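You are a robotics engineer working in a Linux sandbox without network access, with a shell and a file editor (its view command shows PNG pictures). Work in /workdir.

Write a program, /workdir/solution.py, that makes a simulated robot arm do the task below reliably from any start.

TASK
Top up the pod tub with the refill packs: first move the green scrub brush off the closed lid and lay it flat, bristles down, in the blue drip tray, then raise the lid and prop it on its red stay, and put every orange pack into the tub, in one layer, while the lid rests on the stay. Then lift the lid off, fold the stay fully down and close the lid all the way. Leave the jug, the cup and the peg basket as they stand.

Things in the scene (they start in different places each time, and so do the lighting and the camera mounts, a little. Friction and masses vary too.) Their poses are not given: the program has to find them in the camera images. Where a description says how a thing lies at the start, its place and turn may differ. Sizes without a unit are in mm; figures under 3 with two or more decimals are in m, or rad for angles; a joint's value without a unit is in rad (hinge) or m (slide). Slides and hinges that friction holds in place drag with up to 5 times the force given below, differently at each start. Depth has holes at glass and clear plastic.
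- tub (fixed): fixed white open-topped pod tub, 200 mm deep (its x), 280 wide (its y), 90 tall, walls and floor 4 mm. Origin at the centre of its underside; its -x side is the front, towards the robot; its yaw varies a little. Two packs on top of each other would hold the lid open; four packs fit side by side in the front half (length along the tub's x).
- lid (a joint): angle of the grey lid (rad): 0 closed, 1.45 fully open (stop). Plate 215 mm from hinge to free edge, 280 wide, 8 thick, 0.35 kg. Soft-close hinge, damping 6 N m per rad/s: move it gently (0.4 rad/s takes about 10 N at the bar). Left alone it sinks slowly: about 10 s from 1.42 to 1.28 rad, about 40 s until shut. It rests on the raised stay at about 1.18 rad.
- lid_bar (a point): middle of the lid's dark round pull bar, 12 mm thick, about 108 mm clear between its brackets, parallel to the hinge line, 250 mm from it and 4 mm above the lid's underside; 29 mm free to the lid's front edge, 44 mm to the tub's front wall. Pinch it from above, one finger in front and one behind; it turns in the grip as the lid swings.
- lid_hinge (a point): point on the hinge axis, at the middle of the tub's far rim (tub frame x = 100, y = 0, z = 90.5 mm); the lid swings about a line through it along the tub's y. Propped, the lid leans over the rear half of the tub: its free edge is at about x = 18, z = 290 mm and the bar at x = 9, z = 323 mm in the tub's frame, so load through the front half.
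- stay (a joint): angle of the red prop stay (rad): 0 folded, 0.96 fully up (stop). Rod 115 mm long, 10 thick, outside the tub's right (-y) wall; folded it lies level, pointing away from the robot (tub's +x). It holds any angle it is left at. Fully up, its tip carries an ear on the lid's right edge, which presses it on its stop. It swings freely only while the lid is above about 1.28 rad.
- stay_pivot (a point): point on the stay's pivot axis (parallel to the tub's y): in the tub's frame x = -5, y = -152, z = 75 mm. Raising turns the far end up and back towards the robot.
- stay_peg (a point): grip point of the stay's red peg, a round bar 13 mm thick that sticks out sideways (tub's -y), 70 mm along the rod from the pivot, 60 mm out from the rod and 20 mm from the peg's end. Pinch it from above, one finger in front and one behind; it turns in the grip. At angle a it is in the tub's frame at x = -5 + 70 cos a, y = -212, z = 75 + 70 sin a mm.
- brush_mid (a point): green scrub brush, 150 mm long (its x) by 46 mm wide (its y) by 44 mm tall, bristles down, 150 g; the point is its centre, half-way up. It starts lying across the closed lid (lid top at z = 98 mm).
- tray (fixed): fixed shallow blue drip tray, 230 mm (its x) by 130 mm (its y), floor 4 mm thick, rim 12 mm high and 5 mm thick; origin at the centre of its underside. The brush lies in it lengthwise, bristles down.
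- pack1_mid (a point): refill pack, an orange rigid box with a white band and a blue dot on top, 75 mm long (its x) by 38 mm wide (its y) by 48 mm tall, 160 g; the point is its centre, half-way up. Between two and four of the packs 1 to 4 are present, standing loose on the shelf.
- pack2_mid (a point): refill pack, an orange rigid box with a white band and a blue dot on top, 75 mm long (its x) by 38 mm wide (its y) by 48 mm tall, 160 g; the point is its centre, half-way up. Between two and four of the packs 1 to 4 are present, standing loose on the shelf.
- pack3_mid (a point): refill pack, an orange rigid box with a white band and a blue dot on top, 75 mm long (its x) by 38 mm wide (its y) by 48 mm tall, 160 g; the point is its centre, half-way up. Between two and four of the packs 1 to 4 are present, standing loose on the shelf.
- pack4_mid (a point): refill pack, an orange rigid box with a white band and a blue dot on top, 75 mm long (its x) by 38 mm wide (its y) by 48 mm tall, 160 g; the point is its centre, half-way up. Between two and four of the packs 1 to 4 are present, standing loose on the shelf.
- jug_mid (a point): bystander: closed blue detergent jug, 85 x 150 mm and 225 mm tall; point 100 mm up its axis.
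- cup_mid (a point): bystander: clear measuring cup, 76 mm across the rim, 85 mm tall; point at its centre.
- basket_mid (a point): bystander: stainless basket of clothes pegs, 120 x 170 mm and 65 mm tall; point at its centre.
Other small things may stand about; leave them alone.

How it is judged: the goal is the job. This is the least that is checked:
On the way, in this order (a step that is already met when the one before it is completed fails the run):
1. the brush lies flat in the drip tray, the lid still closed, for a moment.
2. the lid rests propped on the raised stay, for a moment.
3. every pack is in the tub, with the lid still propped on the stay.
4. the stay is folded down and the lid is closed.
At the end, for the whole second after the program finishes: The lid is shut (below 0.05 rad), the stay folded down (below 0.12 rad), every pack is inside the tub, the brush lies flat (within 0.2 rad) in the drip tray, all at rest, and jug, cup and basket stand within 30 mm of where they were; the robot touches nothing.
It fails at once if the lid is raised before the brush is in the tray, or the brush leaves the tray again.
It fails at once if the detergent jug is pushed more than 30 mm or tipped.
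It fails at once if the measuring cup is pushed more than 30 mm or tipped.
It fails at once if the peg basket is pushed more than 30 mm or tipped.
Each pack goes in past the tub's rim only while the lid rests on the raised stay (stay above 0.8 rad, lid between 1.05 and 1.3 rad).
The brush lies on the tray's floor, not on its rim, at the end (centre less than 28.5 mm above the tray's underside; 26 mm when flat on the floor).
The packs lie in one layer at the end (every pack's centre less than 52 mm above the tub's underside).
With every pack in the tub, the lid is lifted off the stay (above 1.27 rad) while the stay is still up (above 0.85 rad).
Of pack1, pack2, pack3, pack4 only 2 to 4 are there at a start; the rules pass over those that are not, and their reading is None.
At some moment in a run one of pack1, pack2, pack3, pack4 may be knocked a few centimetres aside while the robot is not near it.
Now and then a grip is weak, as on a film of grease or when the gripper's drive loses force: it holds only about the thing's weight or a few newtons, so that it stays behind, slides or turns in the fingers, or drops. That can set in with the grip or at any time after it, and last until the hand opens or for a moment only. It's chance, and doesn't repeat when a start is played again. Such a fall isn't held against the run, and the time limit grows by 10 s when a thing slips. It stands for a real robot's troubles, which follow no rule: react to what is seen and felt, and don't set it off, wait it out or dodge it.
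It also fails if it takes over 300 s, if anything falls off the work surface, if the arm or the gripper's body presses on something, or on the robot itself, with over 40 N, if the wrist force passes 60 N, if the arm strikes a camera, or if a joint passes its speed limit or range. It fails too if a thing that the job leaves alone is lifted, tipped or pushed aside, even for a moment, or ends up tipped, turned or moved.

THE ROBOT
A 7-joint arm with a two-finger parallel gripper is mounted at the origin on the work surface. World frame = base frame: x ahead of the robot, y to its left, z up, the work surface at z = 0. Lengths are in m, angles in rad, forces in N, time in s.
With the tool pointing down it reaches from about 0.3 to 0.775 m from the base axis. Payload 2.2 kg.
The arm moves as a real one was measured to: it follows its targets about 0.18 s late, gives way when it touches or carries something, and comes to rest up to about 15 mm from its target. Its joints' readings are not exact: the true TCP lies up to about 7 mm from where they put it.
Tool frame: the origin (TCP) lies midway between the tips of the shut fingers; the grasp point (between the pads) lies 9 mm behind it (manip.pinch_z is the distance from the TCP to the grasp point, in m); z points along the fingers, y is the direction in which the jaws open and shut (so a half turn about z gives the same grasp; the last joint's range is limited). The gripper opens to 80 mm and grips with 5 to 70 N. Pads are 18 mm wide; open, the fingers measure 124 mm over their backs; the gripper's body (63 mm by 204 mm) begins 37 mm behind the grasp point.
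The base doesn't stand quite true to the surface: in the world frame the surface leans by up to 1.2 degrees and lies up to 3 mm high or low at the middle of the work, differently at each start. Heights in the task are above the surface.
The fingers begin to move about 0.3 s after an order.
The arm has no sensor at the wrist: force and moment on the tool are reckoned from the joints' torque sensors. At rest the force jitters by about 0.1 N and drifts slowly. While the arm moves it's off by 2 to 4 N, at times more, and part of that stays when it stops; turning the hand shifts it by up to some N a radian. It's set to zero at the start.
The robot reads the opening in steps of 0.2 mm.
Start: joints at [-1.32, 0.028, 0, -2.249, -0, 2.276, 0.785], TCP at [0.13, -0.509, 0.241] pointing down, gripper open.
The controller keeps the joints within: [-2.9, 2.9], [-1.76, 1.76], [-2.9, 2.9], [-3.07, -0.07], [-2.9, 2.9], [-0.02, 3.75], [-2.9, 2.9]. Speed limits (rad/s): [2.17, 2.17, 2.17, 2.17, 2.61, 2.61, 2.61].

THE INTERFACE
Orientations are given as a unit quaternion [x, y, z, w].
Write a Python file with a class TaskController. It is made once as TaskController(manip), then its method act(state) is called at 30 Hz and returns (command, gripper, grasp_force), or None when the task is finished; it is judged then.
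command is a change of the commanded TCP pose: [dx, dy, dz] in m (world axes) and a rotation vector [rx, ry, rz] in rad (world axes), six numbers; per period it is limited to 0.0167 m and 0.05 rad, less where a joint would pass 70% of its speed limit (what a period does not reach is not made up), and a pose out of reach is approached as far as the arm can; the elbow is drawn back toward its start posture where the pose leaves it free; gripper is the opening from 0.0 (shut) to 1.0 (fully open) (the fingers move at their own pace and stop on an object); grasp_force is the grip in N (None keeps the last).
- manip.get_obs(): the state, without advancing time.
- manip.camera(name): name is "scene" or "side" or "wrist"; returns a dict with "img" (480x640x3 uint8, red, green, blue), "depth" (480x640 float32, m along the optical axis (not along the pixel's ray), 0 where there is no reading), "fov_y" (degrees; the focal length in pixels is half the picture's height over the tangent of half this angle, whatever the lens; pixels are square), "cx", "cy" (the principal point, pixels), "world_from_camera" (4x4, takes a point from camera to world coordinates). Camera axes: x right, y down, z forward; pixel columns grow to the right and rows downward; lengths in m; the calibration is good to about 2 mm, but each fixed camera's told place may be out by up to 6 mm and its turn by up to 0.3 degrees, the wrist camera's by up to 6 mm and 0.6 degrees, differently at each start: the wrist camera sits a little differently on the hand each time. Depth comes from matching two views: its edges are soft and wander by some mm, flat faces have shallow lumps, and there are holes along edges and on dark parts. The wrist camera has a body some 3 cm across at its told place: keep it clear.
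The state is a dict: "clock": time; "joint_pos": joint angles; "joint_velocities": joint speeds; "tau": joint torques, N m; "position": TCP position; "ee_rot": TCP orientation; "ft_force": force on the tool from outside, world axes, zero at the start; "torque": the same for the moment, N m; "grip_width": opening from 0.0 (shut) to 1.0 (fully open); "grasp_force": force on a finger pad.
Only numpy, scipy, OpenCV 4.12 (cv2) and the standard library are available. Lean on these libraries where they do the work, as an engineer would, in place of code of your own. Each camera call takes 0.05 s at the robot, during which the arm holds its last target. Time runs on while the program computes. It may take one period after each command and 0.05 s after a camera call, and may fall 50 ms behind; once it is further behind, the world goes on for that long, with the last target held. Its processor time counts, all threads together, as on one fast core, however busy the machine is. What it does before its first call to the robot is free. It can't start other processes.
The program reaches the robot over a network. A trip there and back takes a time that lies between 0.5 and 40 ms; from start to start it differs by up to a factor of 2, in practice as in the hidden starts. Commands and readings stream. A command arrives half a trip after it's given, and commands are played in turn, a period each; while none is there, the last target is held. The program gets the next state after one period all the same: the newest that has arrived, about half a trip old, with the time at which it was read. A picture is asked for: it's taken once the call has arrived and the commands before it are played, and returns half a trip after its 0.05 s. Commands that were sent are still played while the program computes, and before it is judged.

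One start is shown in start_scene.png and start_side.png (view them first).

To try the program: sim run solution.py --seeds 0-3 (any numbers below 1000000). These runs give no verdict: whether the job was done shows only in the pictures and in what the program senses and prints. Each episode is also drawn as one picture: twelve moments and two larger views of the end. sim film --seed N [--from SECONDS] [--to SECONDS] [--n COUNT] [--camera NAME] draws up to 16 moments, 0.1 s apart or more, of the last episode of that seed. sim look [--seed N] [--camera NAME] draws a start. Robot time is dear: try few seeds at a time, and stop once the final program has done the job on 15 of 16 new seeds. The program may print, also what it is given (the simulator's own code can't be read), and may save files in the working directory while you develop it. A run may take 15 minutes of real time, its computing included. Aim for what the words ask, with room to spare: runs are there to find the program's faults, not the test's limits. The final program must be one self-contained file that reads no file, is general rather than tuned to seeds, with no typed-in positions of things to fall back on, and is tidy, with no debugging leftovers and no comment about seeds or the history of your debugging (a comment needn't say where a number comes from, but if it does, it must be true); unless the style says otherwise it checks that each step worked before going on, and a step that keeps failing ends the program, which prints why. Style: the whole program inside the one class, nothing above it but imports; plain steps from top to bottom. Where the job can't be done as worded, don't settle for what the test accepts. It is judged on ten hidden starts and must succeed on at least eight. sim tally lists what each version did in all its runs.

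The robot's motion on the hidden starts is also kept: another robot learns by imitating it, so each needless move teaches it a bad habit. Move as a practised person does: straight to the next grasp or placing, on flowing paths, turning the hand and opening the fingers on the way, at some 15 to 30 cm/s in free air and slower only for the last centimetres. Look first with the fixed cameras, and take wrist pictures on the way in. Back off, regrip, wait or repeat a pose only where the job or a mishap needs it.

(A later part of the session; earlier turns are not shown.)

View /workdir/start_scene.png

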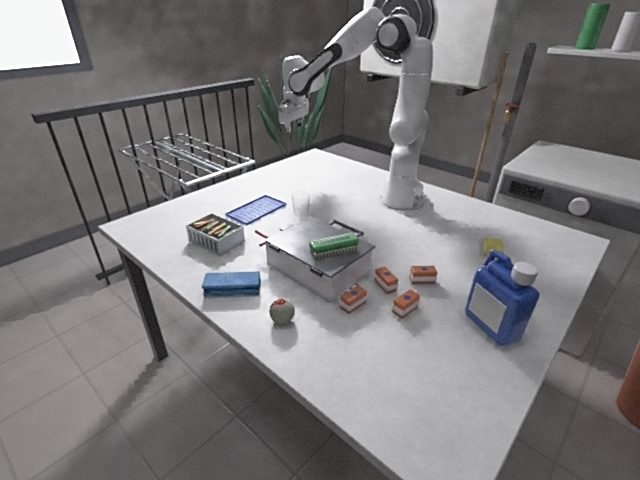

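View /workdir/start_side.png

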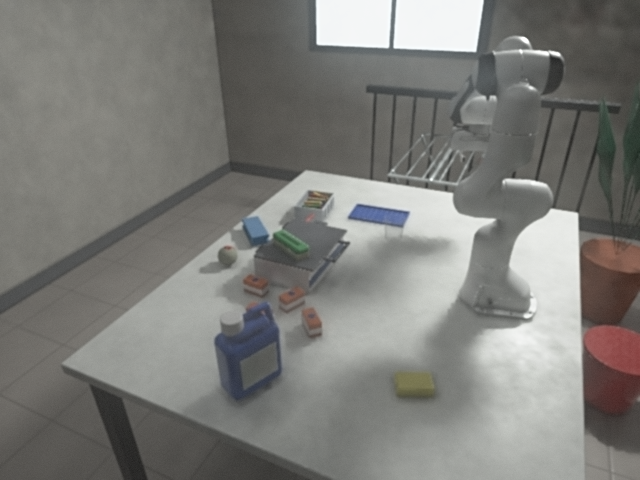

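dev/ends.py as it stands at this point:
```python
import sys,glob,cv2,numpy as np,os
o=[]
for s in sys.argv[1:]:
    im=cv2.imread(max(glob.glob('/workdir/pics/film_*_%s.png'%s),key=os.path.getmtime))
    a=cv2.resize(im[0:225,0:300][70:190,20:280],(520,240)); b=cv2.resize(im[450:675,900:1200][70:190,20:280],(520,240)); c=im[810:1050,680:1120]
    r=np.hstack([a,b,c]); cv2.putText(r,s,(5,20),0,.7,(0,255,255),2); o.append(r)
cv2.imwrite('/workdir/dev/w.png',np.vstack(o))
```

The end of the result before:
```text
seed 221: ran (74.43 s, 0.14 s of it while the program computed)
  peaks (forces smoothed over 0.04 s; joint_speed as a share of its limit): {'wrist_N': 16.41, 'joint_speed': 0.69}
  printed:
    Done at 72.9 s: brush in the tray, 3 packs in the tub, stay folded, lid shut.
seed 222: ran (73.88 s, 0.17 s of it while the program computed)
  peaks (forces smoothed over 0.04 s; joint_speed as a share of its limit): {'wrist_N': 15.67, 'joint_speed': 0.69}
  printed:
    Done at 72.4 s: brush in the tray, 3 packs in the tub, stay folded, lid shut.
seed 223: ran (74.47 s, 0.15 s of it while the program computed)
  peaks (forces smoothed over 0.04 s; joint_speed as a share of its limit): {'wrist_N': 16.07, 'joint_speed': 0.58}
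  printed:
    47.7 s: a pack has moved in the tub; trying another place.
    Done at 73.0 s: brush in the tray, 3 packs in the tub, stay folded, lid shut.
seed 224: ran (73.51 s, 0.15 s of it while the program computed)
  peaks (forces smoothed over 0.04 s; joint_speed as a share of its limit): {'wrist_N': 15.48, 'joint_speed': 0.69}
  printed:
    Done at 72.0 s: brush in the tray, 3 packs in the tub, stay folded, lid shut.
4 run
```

```bash
cd /workdir; sim run solution.py --seeds 225-228 | grep -v drawn; python3 dev/ends.py 221 222 223 224 225 226 227 228
```

View /workdir/dev/w.png

```text
seed 225: ran (80.66 s, 0.11 s of it while the program computed)
  peaks (forces smoothed over 0.04 s; joint_speed as a share of its limit): {'wrist_N': 15.88, 'joint_speed': 0.66}
  printed:
    Done at 79.2 s: brush in the tray, 4 packs in the tub, stay folded, lid shut.
seed 226: ran (74.92 s, 0.17 s of it while the program computed)
  peaks (forces smoothed over 0.04 s; joint_speed as a share of its limit): {'wrist_N': 15.64, 'joint_speed': 0.69}
  printed:
    40.1 s: a pack has moved in the tub; trying another place.
    Done at 73.4 s: brush in the tray, 3 packs in the tub, stay folded, lid shut.
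seed 227: ran (79.67 s, 0.11 s of it while the program computed)
  peaks (forces smoothed over 0.04 s; joint_speed as a share of its limit): {'wrist_N': 16.82, 'joint_speed': 0.69}
  printed:
    39.1 s: a pack didn't get into the tub; looking again.
    Done at 78.2 s: brush in the tray, 3 packs in the tub, stay folded, lid shut.
seed 228: ran (73.23 s, 0.12 s of it while the program computed)
  peaks (forces smoothed over 0.04 s; joint_speed as a share of its limit): {'wrist_N': 15.14, 'joint_speed': 0.69}
  printed:
    Done at 71.7 s: brush in the tray, 3 packs in the tub, stay folded, lid shut.
4 run
```

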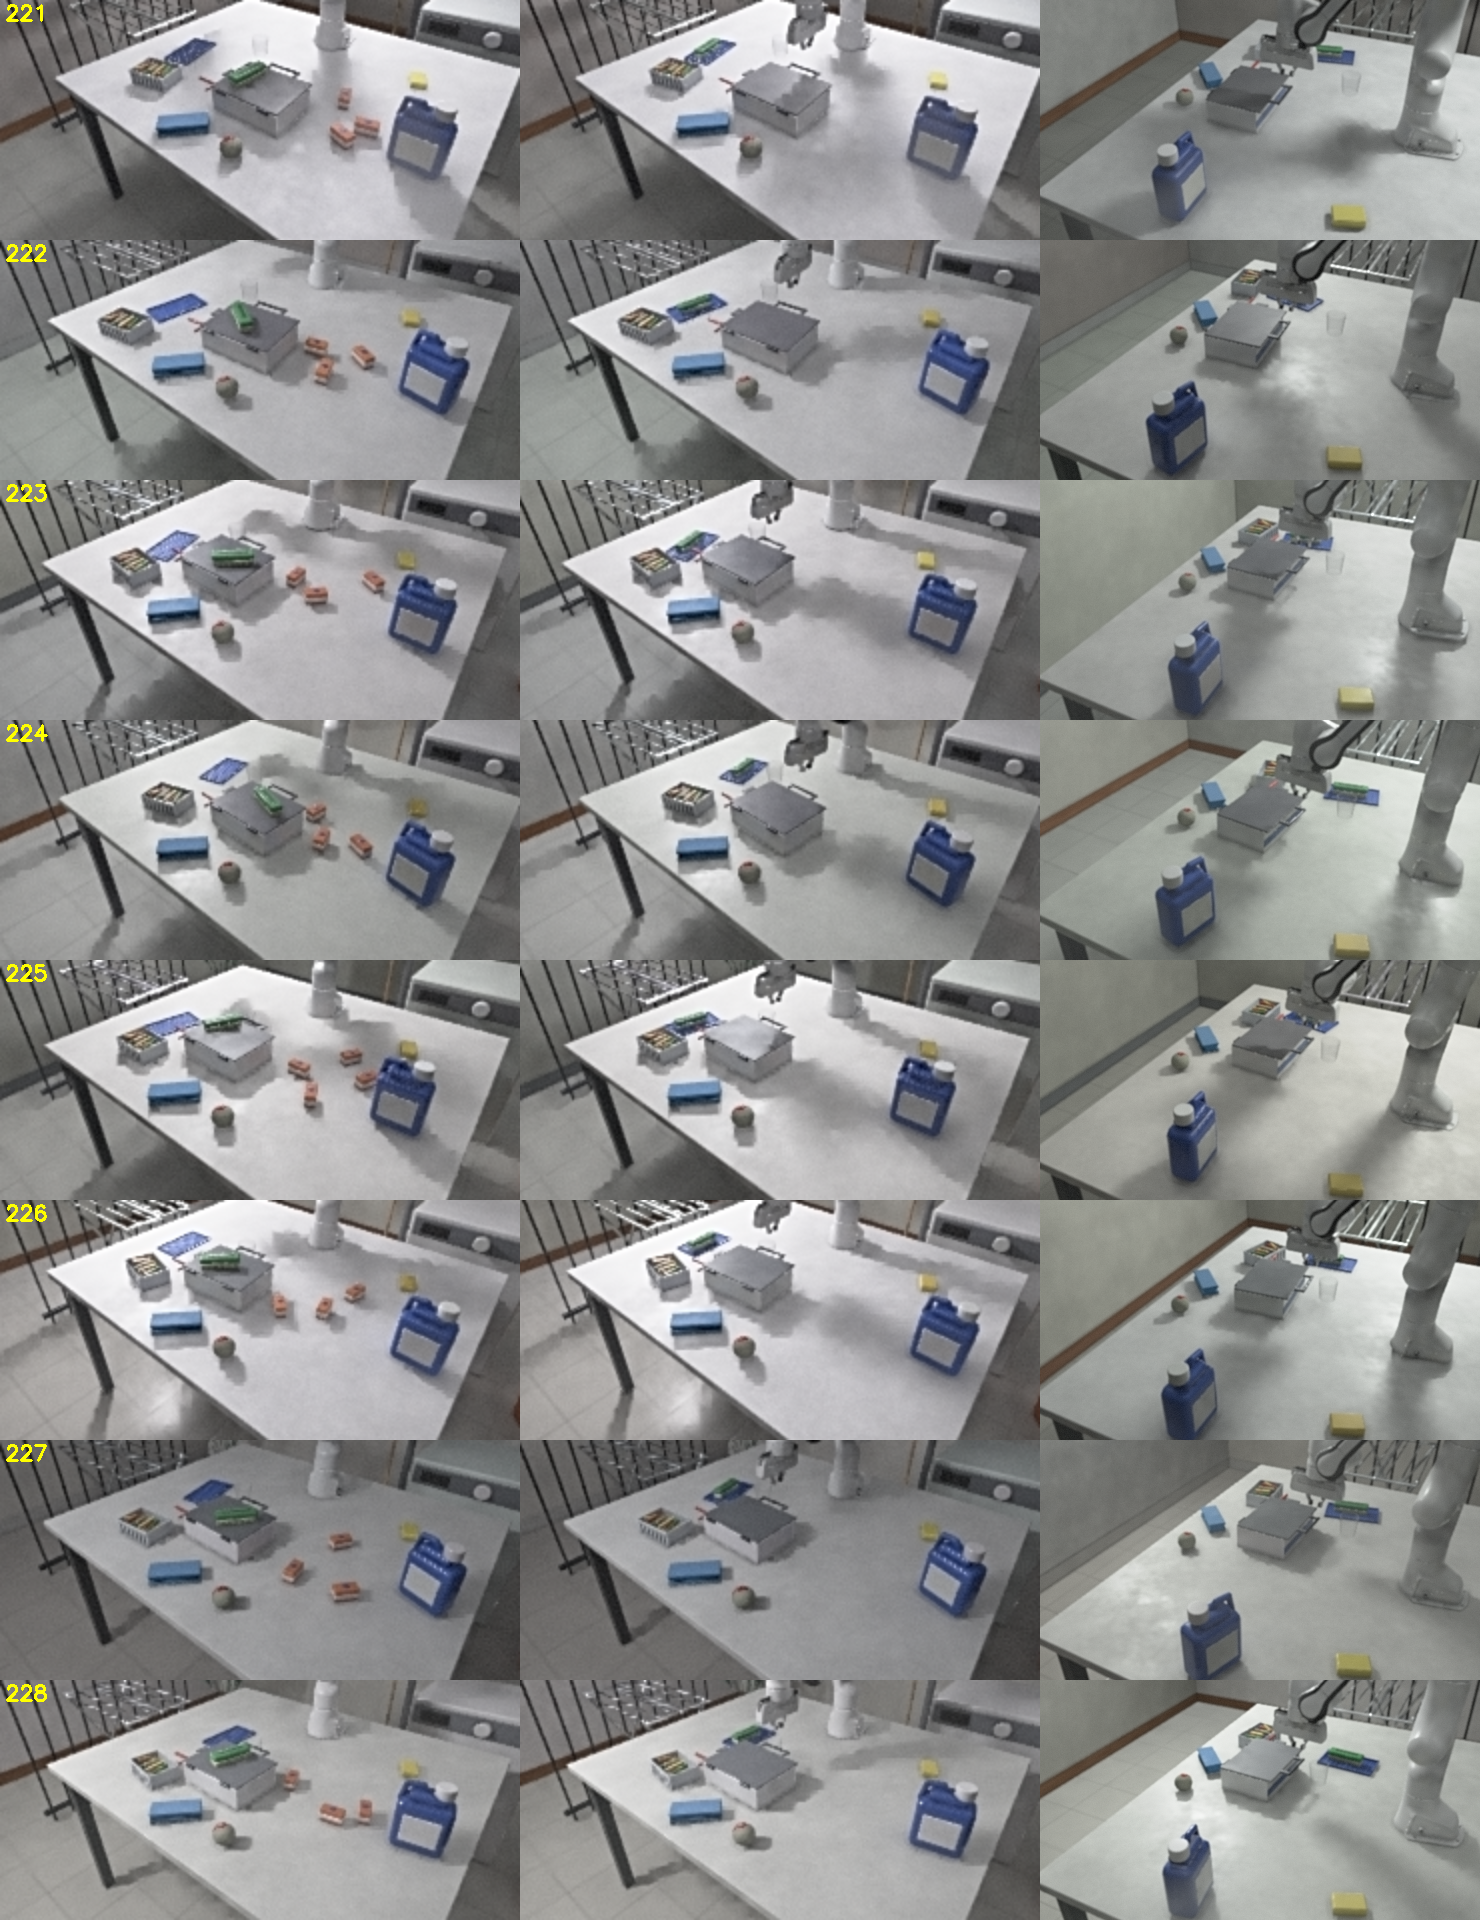

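```bash
cd /workdir; sim run solution.py --seeds 229-232 | grep -v drawn; sim film --seed 227 --from 36.5 --to 42 --n 8 --camera wrist
```

```text
seed 229: ran (88.79 s, 0.13 s of it while the program computed)
  peaks (forces smoothed over 0.04 s; joint_speed as a share of its limit): {'wrist_N': 17.92, 'joint_speed': 0.65}
  printed:
    5.6 s: the brush isn't in the tray; looking again.
    49.7 s: a pack didn't get into the tub; looking again.
    Done at 87.3 s: brush in the tray, 4 packs in the tub, stay folded, lid shut.
seed 230: ran (67.23 s, 0.21 s of it while the program computed)
  peaks (forces smoothed over 0.04 s; joint_speed as a share of its limit): {'wrist_N': 17.66, 'joint_speed': 0.65}
  printed:
    Done at 65.7 s: brush in the tray, 2 packs in the tub, stay folded, lid shut.
seed 231: ran (91.97 s, 0.22 s of it while the program computed)
  peaks (forces smoothed over 0.04 s; joint_speed as a share of its limit): {'wrist_N': 18.59, 'joint_speed': 0.71}
  printed:
    5.8 s: the brush isn't in the tray; looking again.
    34.7 s: a pack didn't get into the tub; looking again.
    Done at 90.5 s: brush in the tray, 4 packs in the tub, stay folded, lid shut.
seed 232: ran (64.62 s, 0.12 s of it while the program computed)
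  peaks (forces smoothed over 0.04 s; joint_speed as a share of its limit): {'wrist_N': 17.68, 'joint_speed': 0.57}
  printed:
    Done at 63.1 s: brush in the tray, 2 packs in the tub, stay folded, lid shut.
4 run
picture: /workdir/pics/part_15_227.png
```

```bash
cd /workdir; sim run solution.py --seeds 233-236 | grep -v drawn; python3 dev/ends.py 229 230 231 232 233 234 235 236; sim film --seed 229 --from 4.8 --to 6.4 --n 4 --camera wrist; sim film --seed 229 --from 48.6 --to 50.4 --n 4 --camera wrist; sim film --seed 231 --from 5 --to 6.6 --n 4 --camera wrist; sim film --seed 231 --from 33.5 --to 35.4 --n 4 --camera wrist; python3 -c "
import cv2,numpy as np
f=['15_227','16_229','17_229','18_231','19_231']
ims=[cv2.imread('pics/part_%s.png'%n) for n in f]
cv2.imwrite('dev/p.png',np.vstack([cv2.resize(i,(1200,i.shape[0]*1200//i.shape[1])) for i in ims]))"; sim tally | tail -1
```

View /workdir/dev/w.png

View /workdir/dev/p.png

```text
seed 233: ran (79.06 s, 0.1 s of it while the program computed)
  peaks (forces smoothed over 0.04 s; joint_speed as a share of its limit): {'wrist_N': 16.51, 'joint_speed': 0.69}
  printed:
    Done at 77.6 s: brush in the tray, 4 packs in the tub, stay folded, lid shut.
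seed 234: ran (84.15 s, 0.11 s of it while the program computed)
  peaks (forces smoothed over 0.04 s; joint_speed as a share of its limit): {'wrist_N': 16.39, 'joint_speed': 0.7}
  printed:
    Done at 82.7 s: brush in the tray, 4 packs in the tub, stay folded, lid shut.
seed 235: ran (66.08 s, 0.26 s of it while the program computed)
  peaks (forces smoothed over 0.04 s; joint_speed as a share of its limit): {'wrist_N': 18.88, 'joint_speed': 0.64}
  printed:
    22.1 s: the stay didn't follow; looking again.
    Done at 64.6 s: brush in the tray, 2 packs in the tub, stay folded, lid shut.
seed 236: ran (66.23 s, 0.09 s of it while the program computed)
  peaks (forces smoothed over 0.04 s; joint_speed as a share of its limit): {'wrist_N': 16.13, 'joint_speed': 0.65}
  printed:
    Done at 64.7 s: brush in the tray, 2 packs in the tub, stay folded, lid shut.
4 run
picture: /workdir/pics/part_16_229.png
picture: /workdir/pics/part_17_229.png
picture: /workdir/pics/part_18_231.png
picture: /workdir/pics/part_19_231.png
version 23, solution.py as it stands: 16 runs, on seeds 221-236; peak wrist force 19 N, highest fall 12 mm, largest shift of a thing to be left alone 0 mm
```

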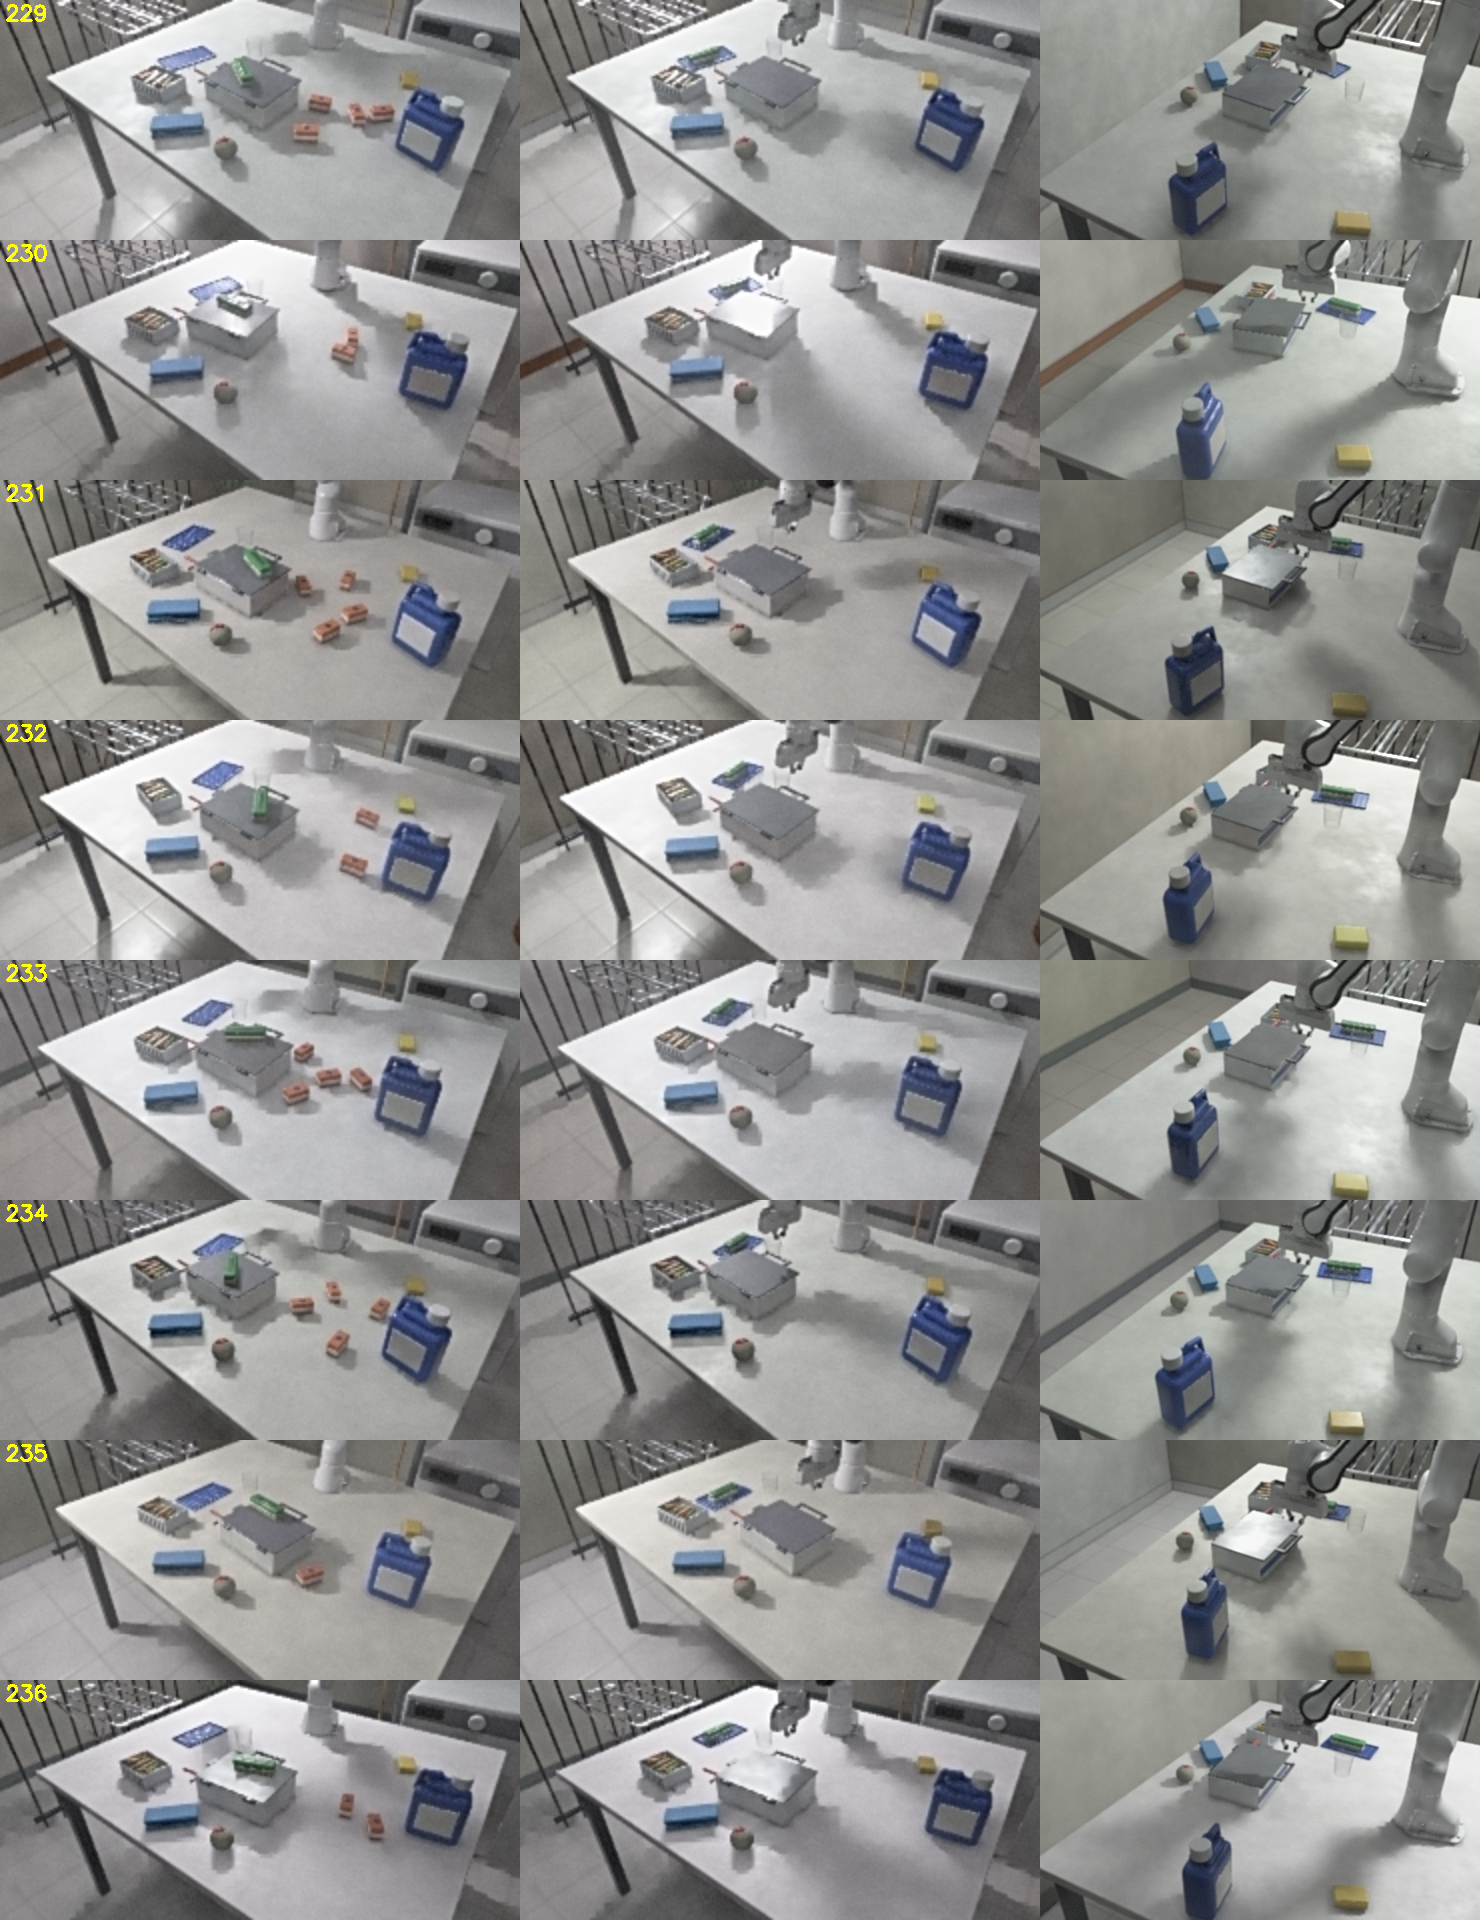

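```text
read_image /workdir/dev/p.png failed: ret.returncode=1, ret.stderr=b'convert: the picture is 1200x4500 pixels; each side may be at most 4096\n'
```

```bash
cd /workdir; python3 - <<'E'
import cv2,numpy as np,subprocess
f=['15_227','16_229','17_229','18_231','19_231']
ims=[cv2.imread('pics/part_%s.png'%n) for n in f]
ims=[cv2.resize(i,(380,i.shape[0]*380//i.shape[1])) for i in ims]; H=max(i.shape[0] for i in ims)
cv2.imwrite('dev/p.png',np.hstack([np.pad(i,((0,H-i.shape[0]),(0,4),(0,0))) for i in ims]))
T=dict(zip(range(221,237),(72.9,72.4,73,72,79.2,73.4,78.2,71.7,87.3,65.7,90.5,63.1,77.6,82.7,64.6,64.7)))
o=[]
for s,t in T.items():
    r=subprocess.run(f'sim film --seed {s} --from {t-6.9:.1f} --to {t-6.7:.1f} --n 1 --camera wrist',shell=True,capture_output=True,text=True).stdout.split()[-1]
    a=cv2.resize(cv2.imread(r),(400,300)); cv2.putText(a,str(s),(5,290),0,.8,(0,255,255),2); o.append(a)
cv2.imwrite('dev/w.png',np.vstack([np.hstack(o[i:i+4]) for i in range(0,16,4)]))
E
sim film --seed 235 --from 20.5 --to 24 --n 9 --camera wrist
```

View /workdir/dev/p.png

View /workdir/dev/w.png

```text
picture: /workdir/pics/part_36_235.png
```

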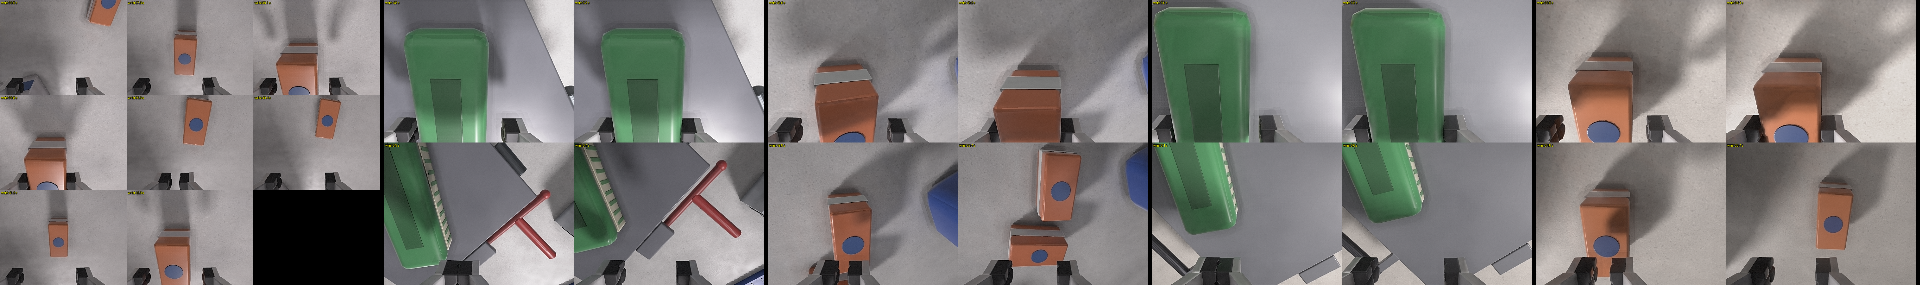

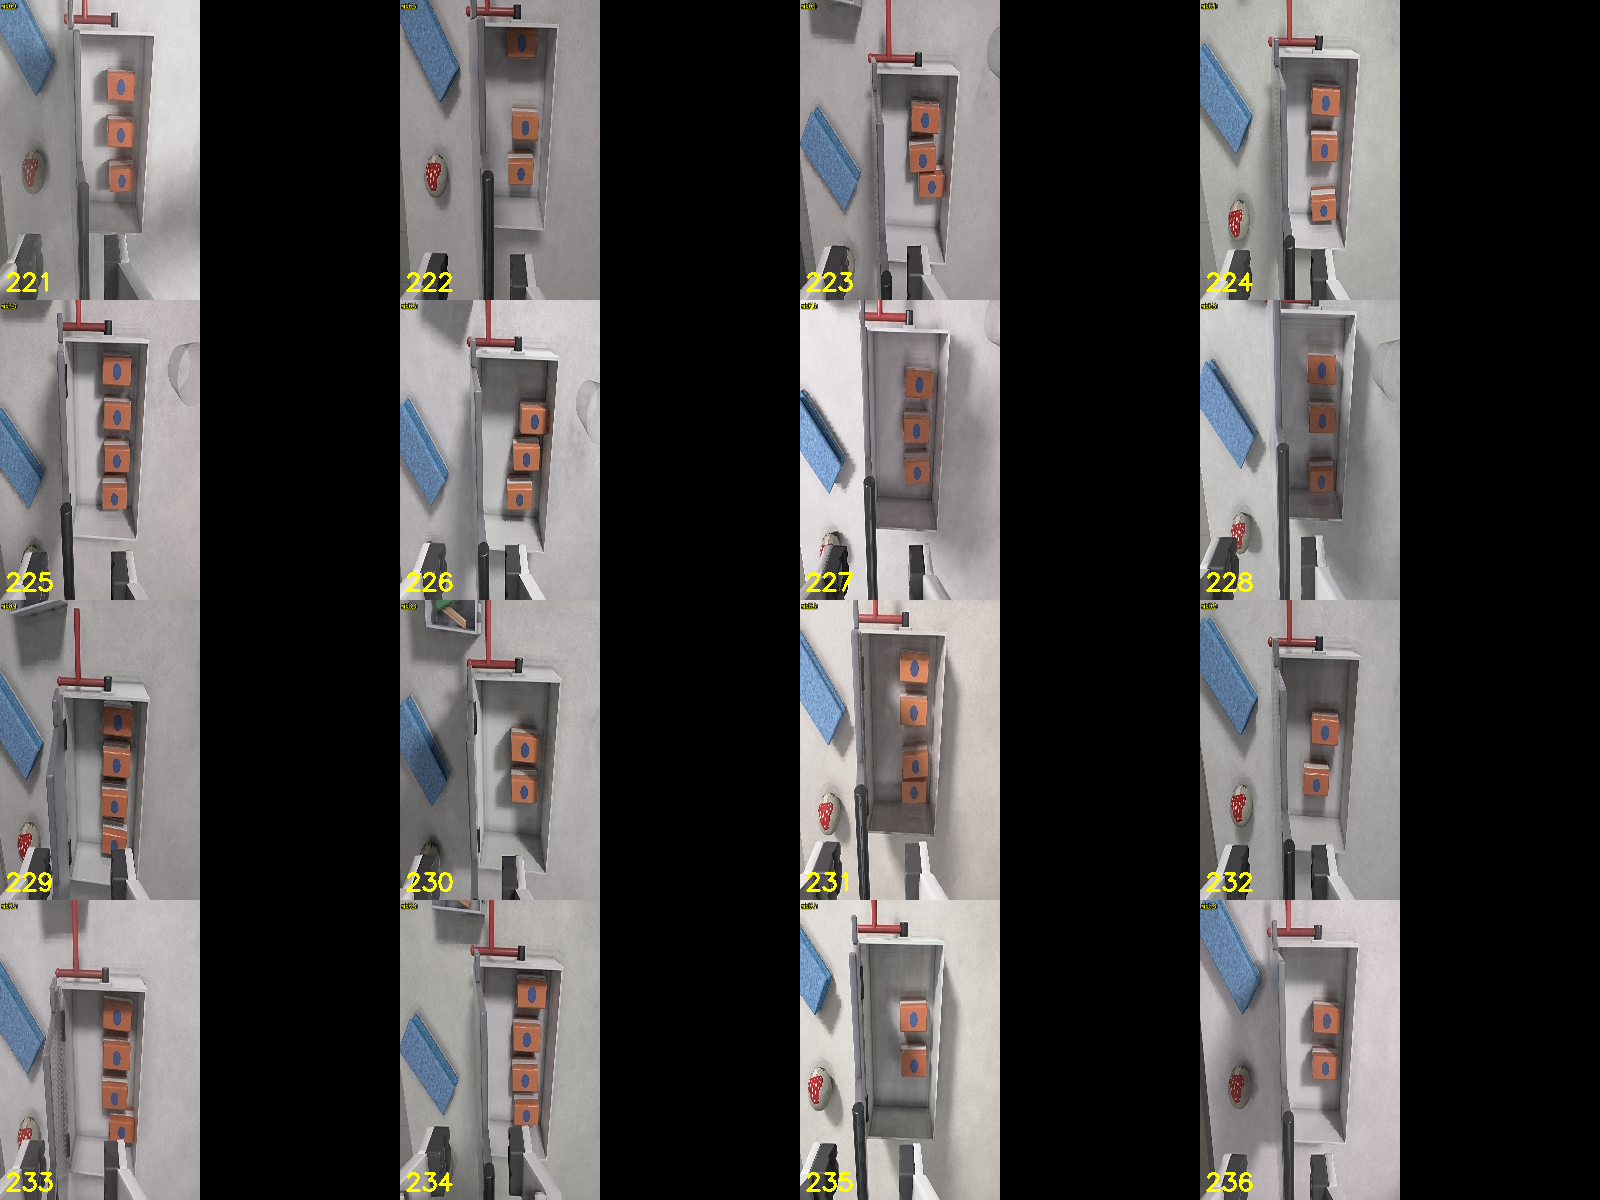

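View /workdir/pics/part_36_235.png

```bash
cd /workdir; python3 - <<'E'
import ast,re
s=open('solution.py').read(); print([type(n).__name__ for n in ast.parse(s).body], len(s.splitlines()), max(map(len,s.splitlines())))
for n in set(re.findall(r'\b[A-Z][A-Z_]{2,}\b',s))|set(re.findall(r'def (\w+)',s))|set(re.findall(r'self\.(\w+)',s)):
    if len(re.findall(r'\b'+n+r'\b',s))<2: print('once',n)
E
grep -nE 'open\(|pickle|debug|TODO' solution.py; grep -n '# ' solution.py | grep -v -- '-----'; sim tally | tail -2
```

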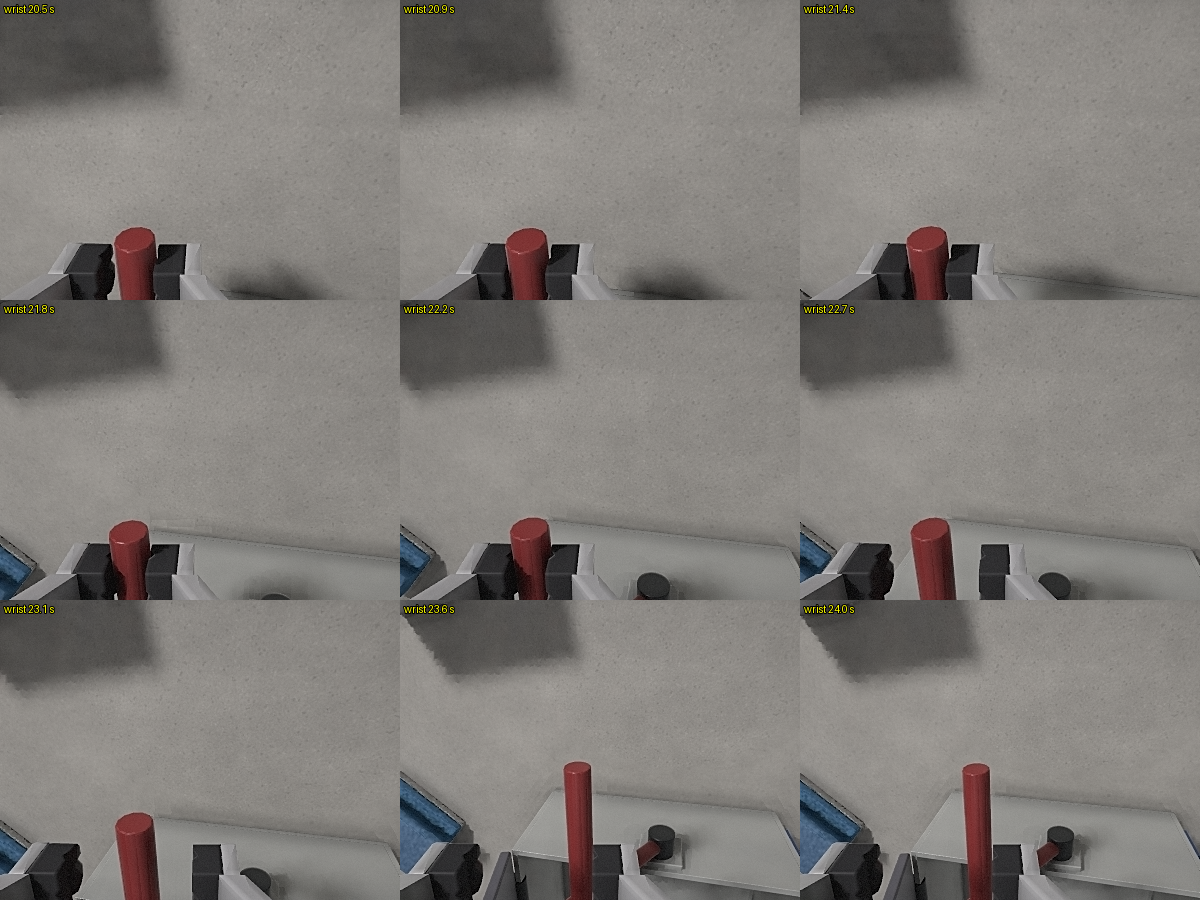

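```text
['Import', 'Import', 'Import', 'Import', 'ImportFrom', 'ImportFrom', 'ImportFrom', 'ClassDef'] 1220 120
once __init__
once WARP_INVERSE_MAP
once MORPH_OPEN
242:            return (yield from self.move_into_open())
274:    def move_into_open(self):
23:    # The arm's links as modified Denavit-Hartenberg (a, d, sine of the twist), and the TCP's distance from the last.
26:    WRIST_REACH = 0.705  # from the shoulder, with the elbow still bent
28:    # How the arm was measured to trail its target: a delay and a lag (s), a further lag towards and away
29:    # from the base (s), and each joint's dead band (rad).
39:    LEAN = 0.115  # the hand holds a pack leaning by this much, which keeps the wrist off the propped lid
40:    # Outlines seen from above, as rectangles (x, y, length, width). The lid's has its bar and brackets.
44:    # Lowest hue, highest hue, least saturation.
137:            # Low down, one finger has to fit between the bar and the lid's edge.
144:            # The bar rolls towards the fingertips as the lid rises, so it is taken deeper for that.
334:            # The open jaws are hardly wider than the thing: line up just above it.
355:            # The jaws centre the box. Where they hold it wider than it is, it has stayed askew to them.
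370:            # Caught on the tub's rim: try a little further from the wrist camera's side, which faces its front.
662:        # The wrist's housing lies towards the base, and the forearm bulges to its left.
704:            # The spot where the last route came closest is tried first.
734:            # Where a joint can't keep up the goal waits for it, or the hand would cut the next corner.
913:        # A finger's side is 8.6 mm off its middle, and depth loses the last 3 mm of its tip.
1169:        # A small orange thing is a pack that was too well hidden to be made out yet.
1177:        # Clear plastic gives no depth: it stands where both cameras have a wide hole.
version 22, dev/run.py: 3 runs, on seeds 12,218-219; peak wrist force 18 N, highest fall 5 mm, largest shift of a thing to be left alone 0 mm
version 23, solution.py as it stands: 16 runs, on seeds 221-236; peak wrist force 19 N, highest fall 12 mm, largest shift of a thing to be left alone 0 mm
```

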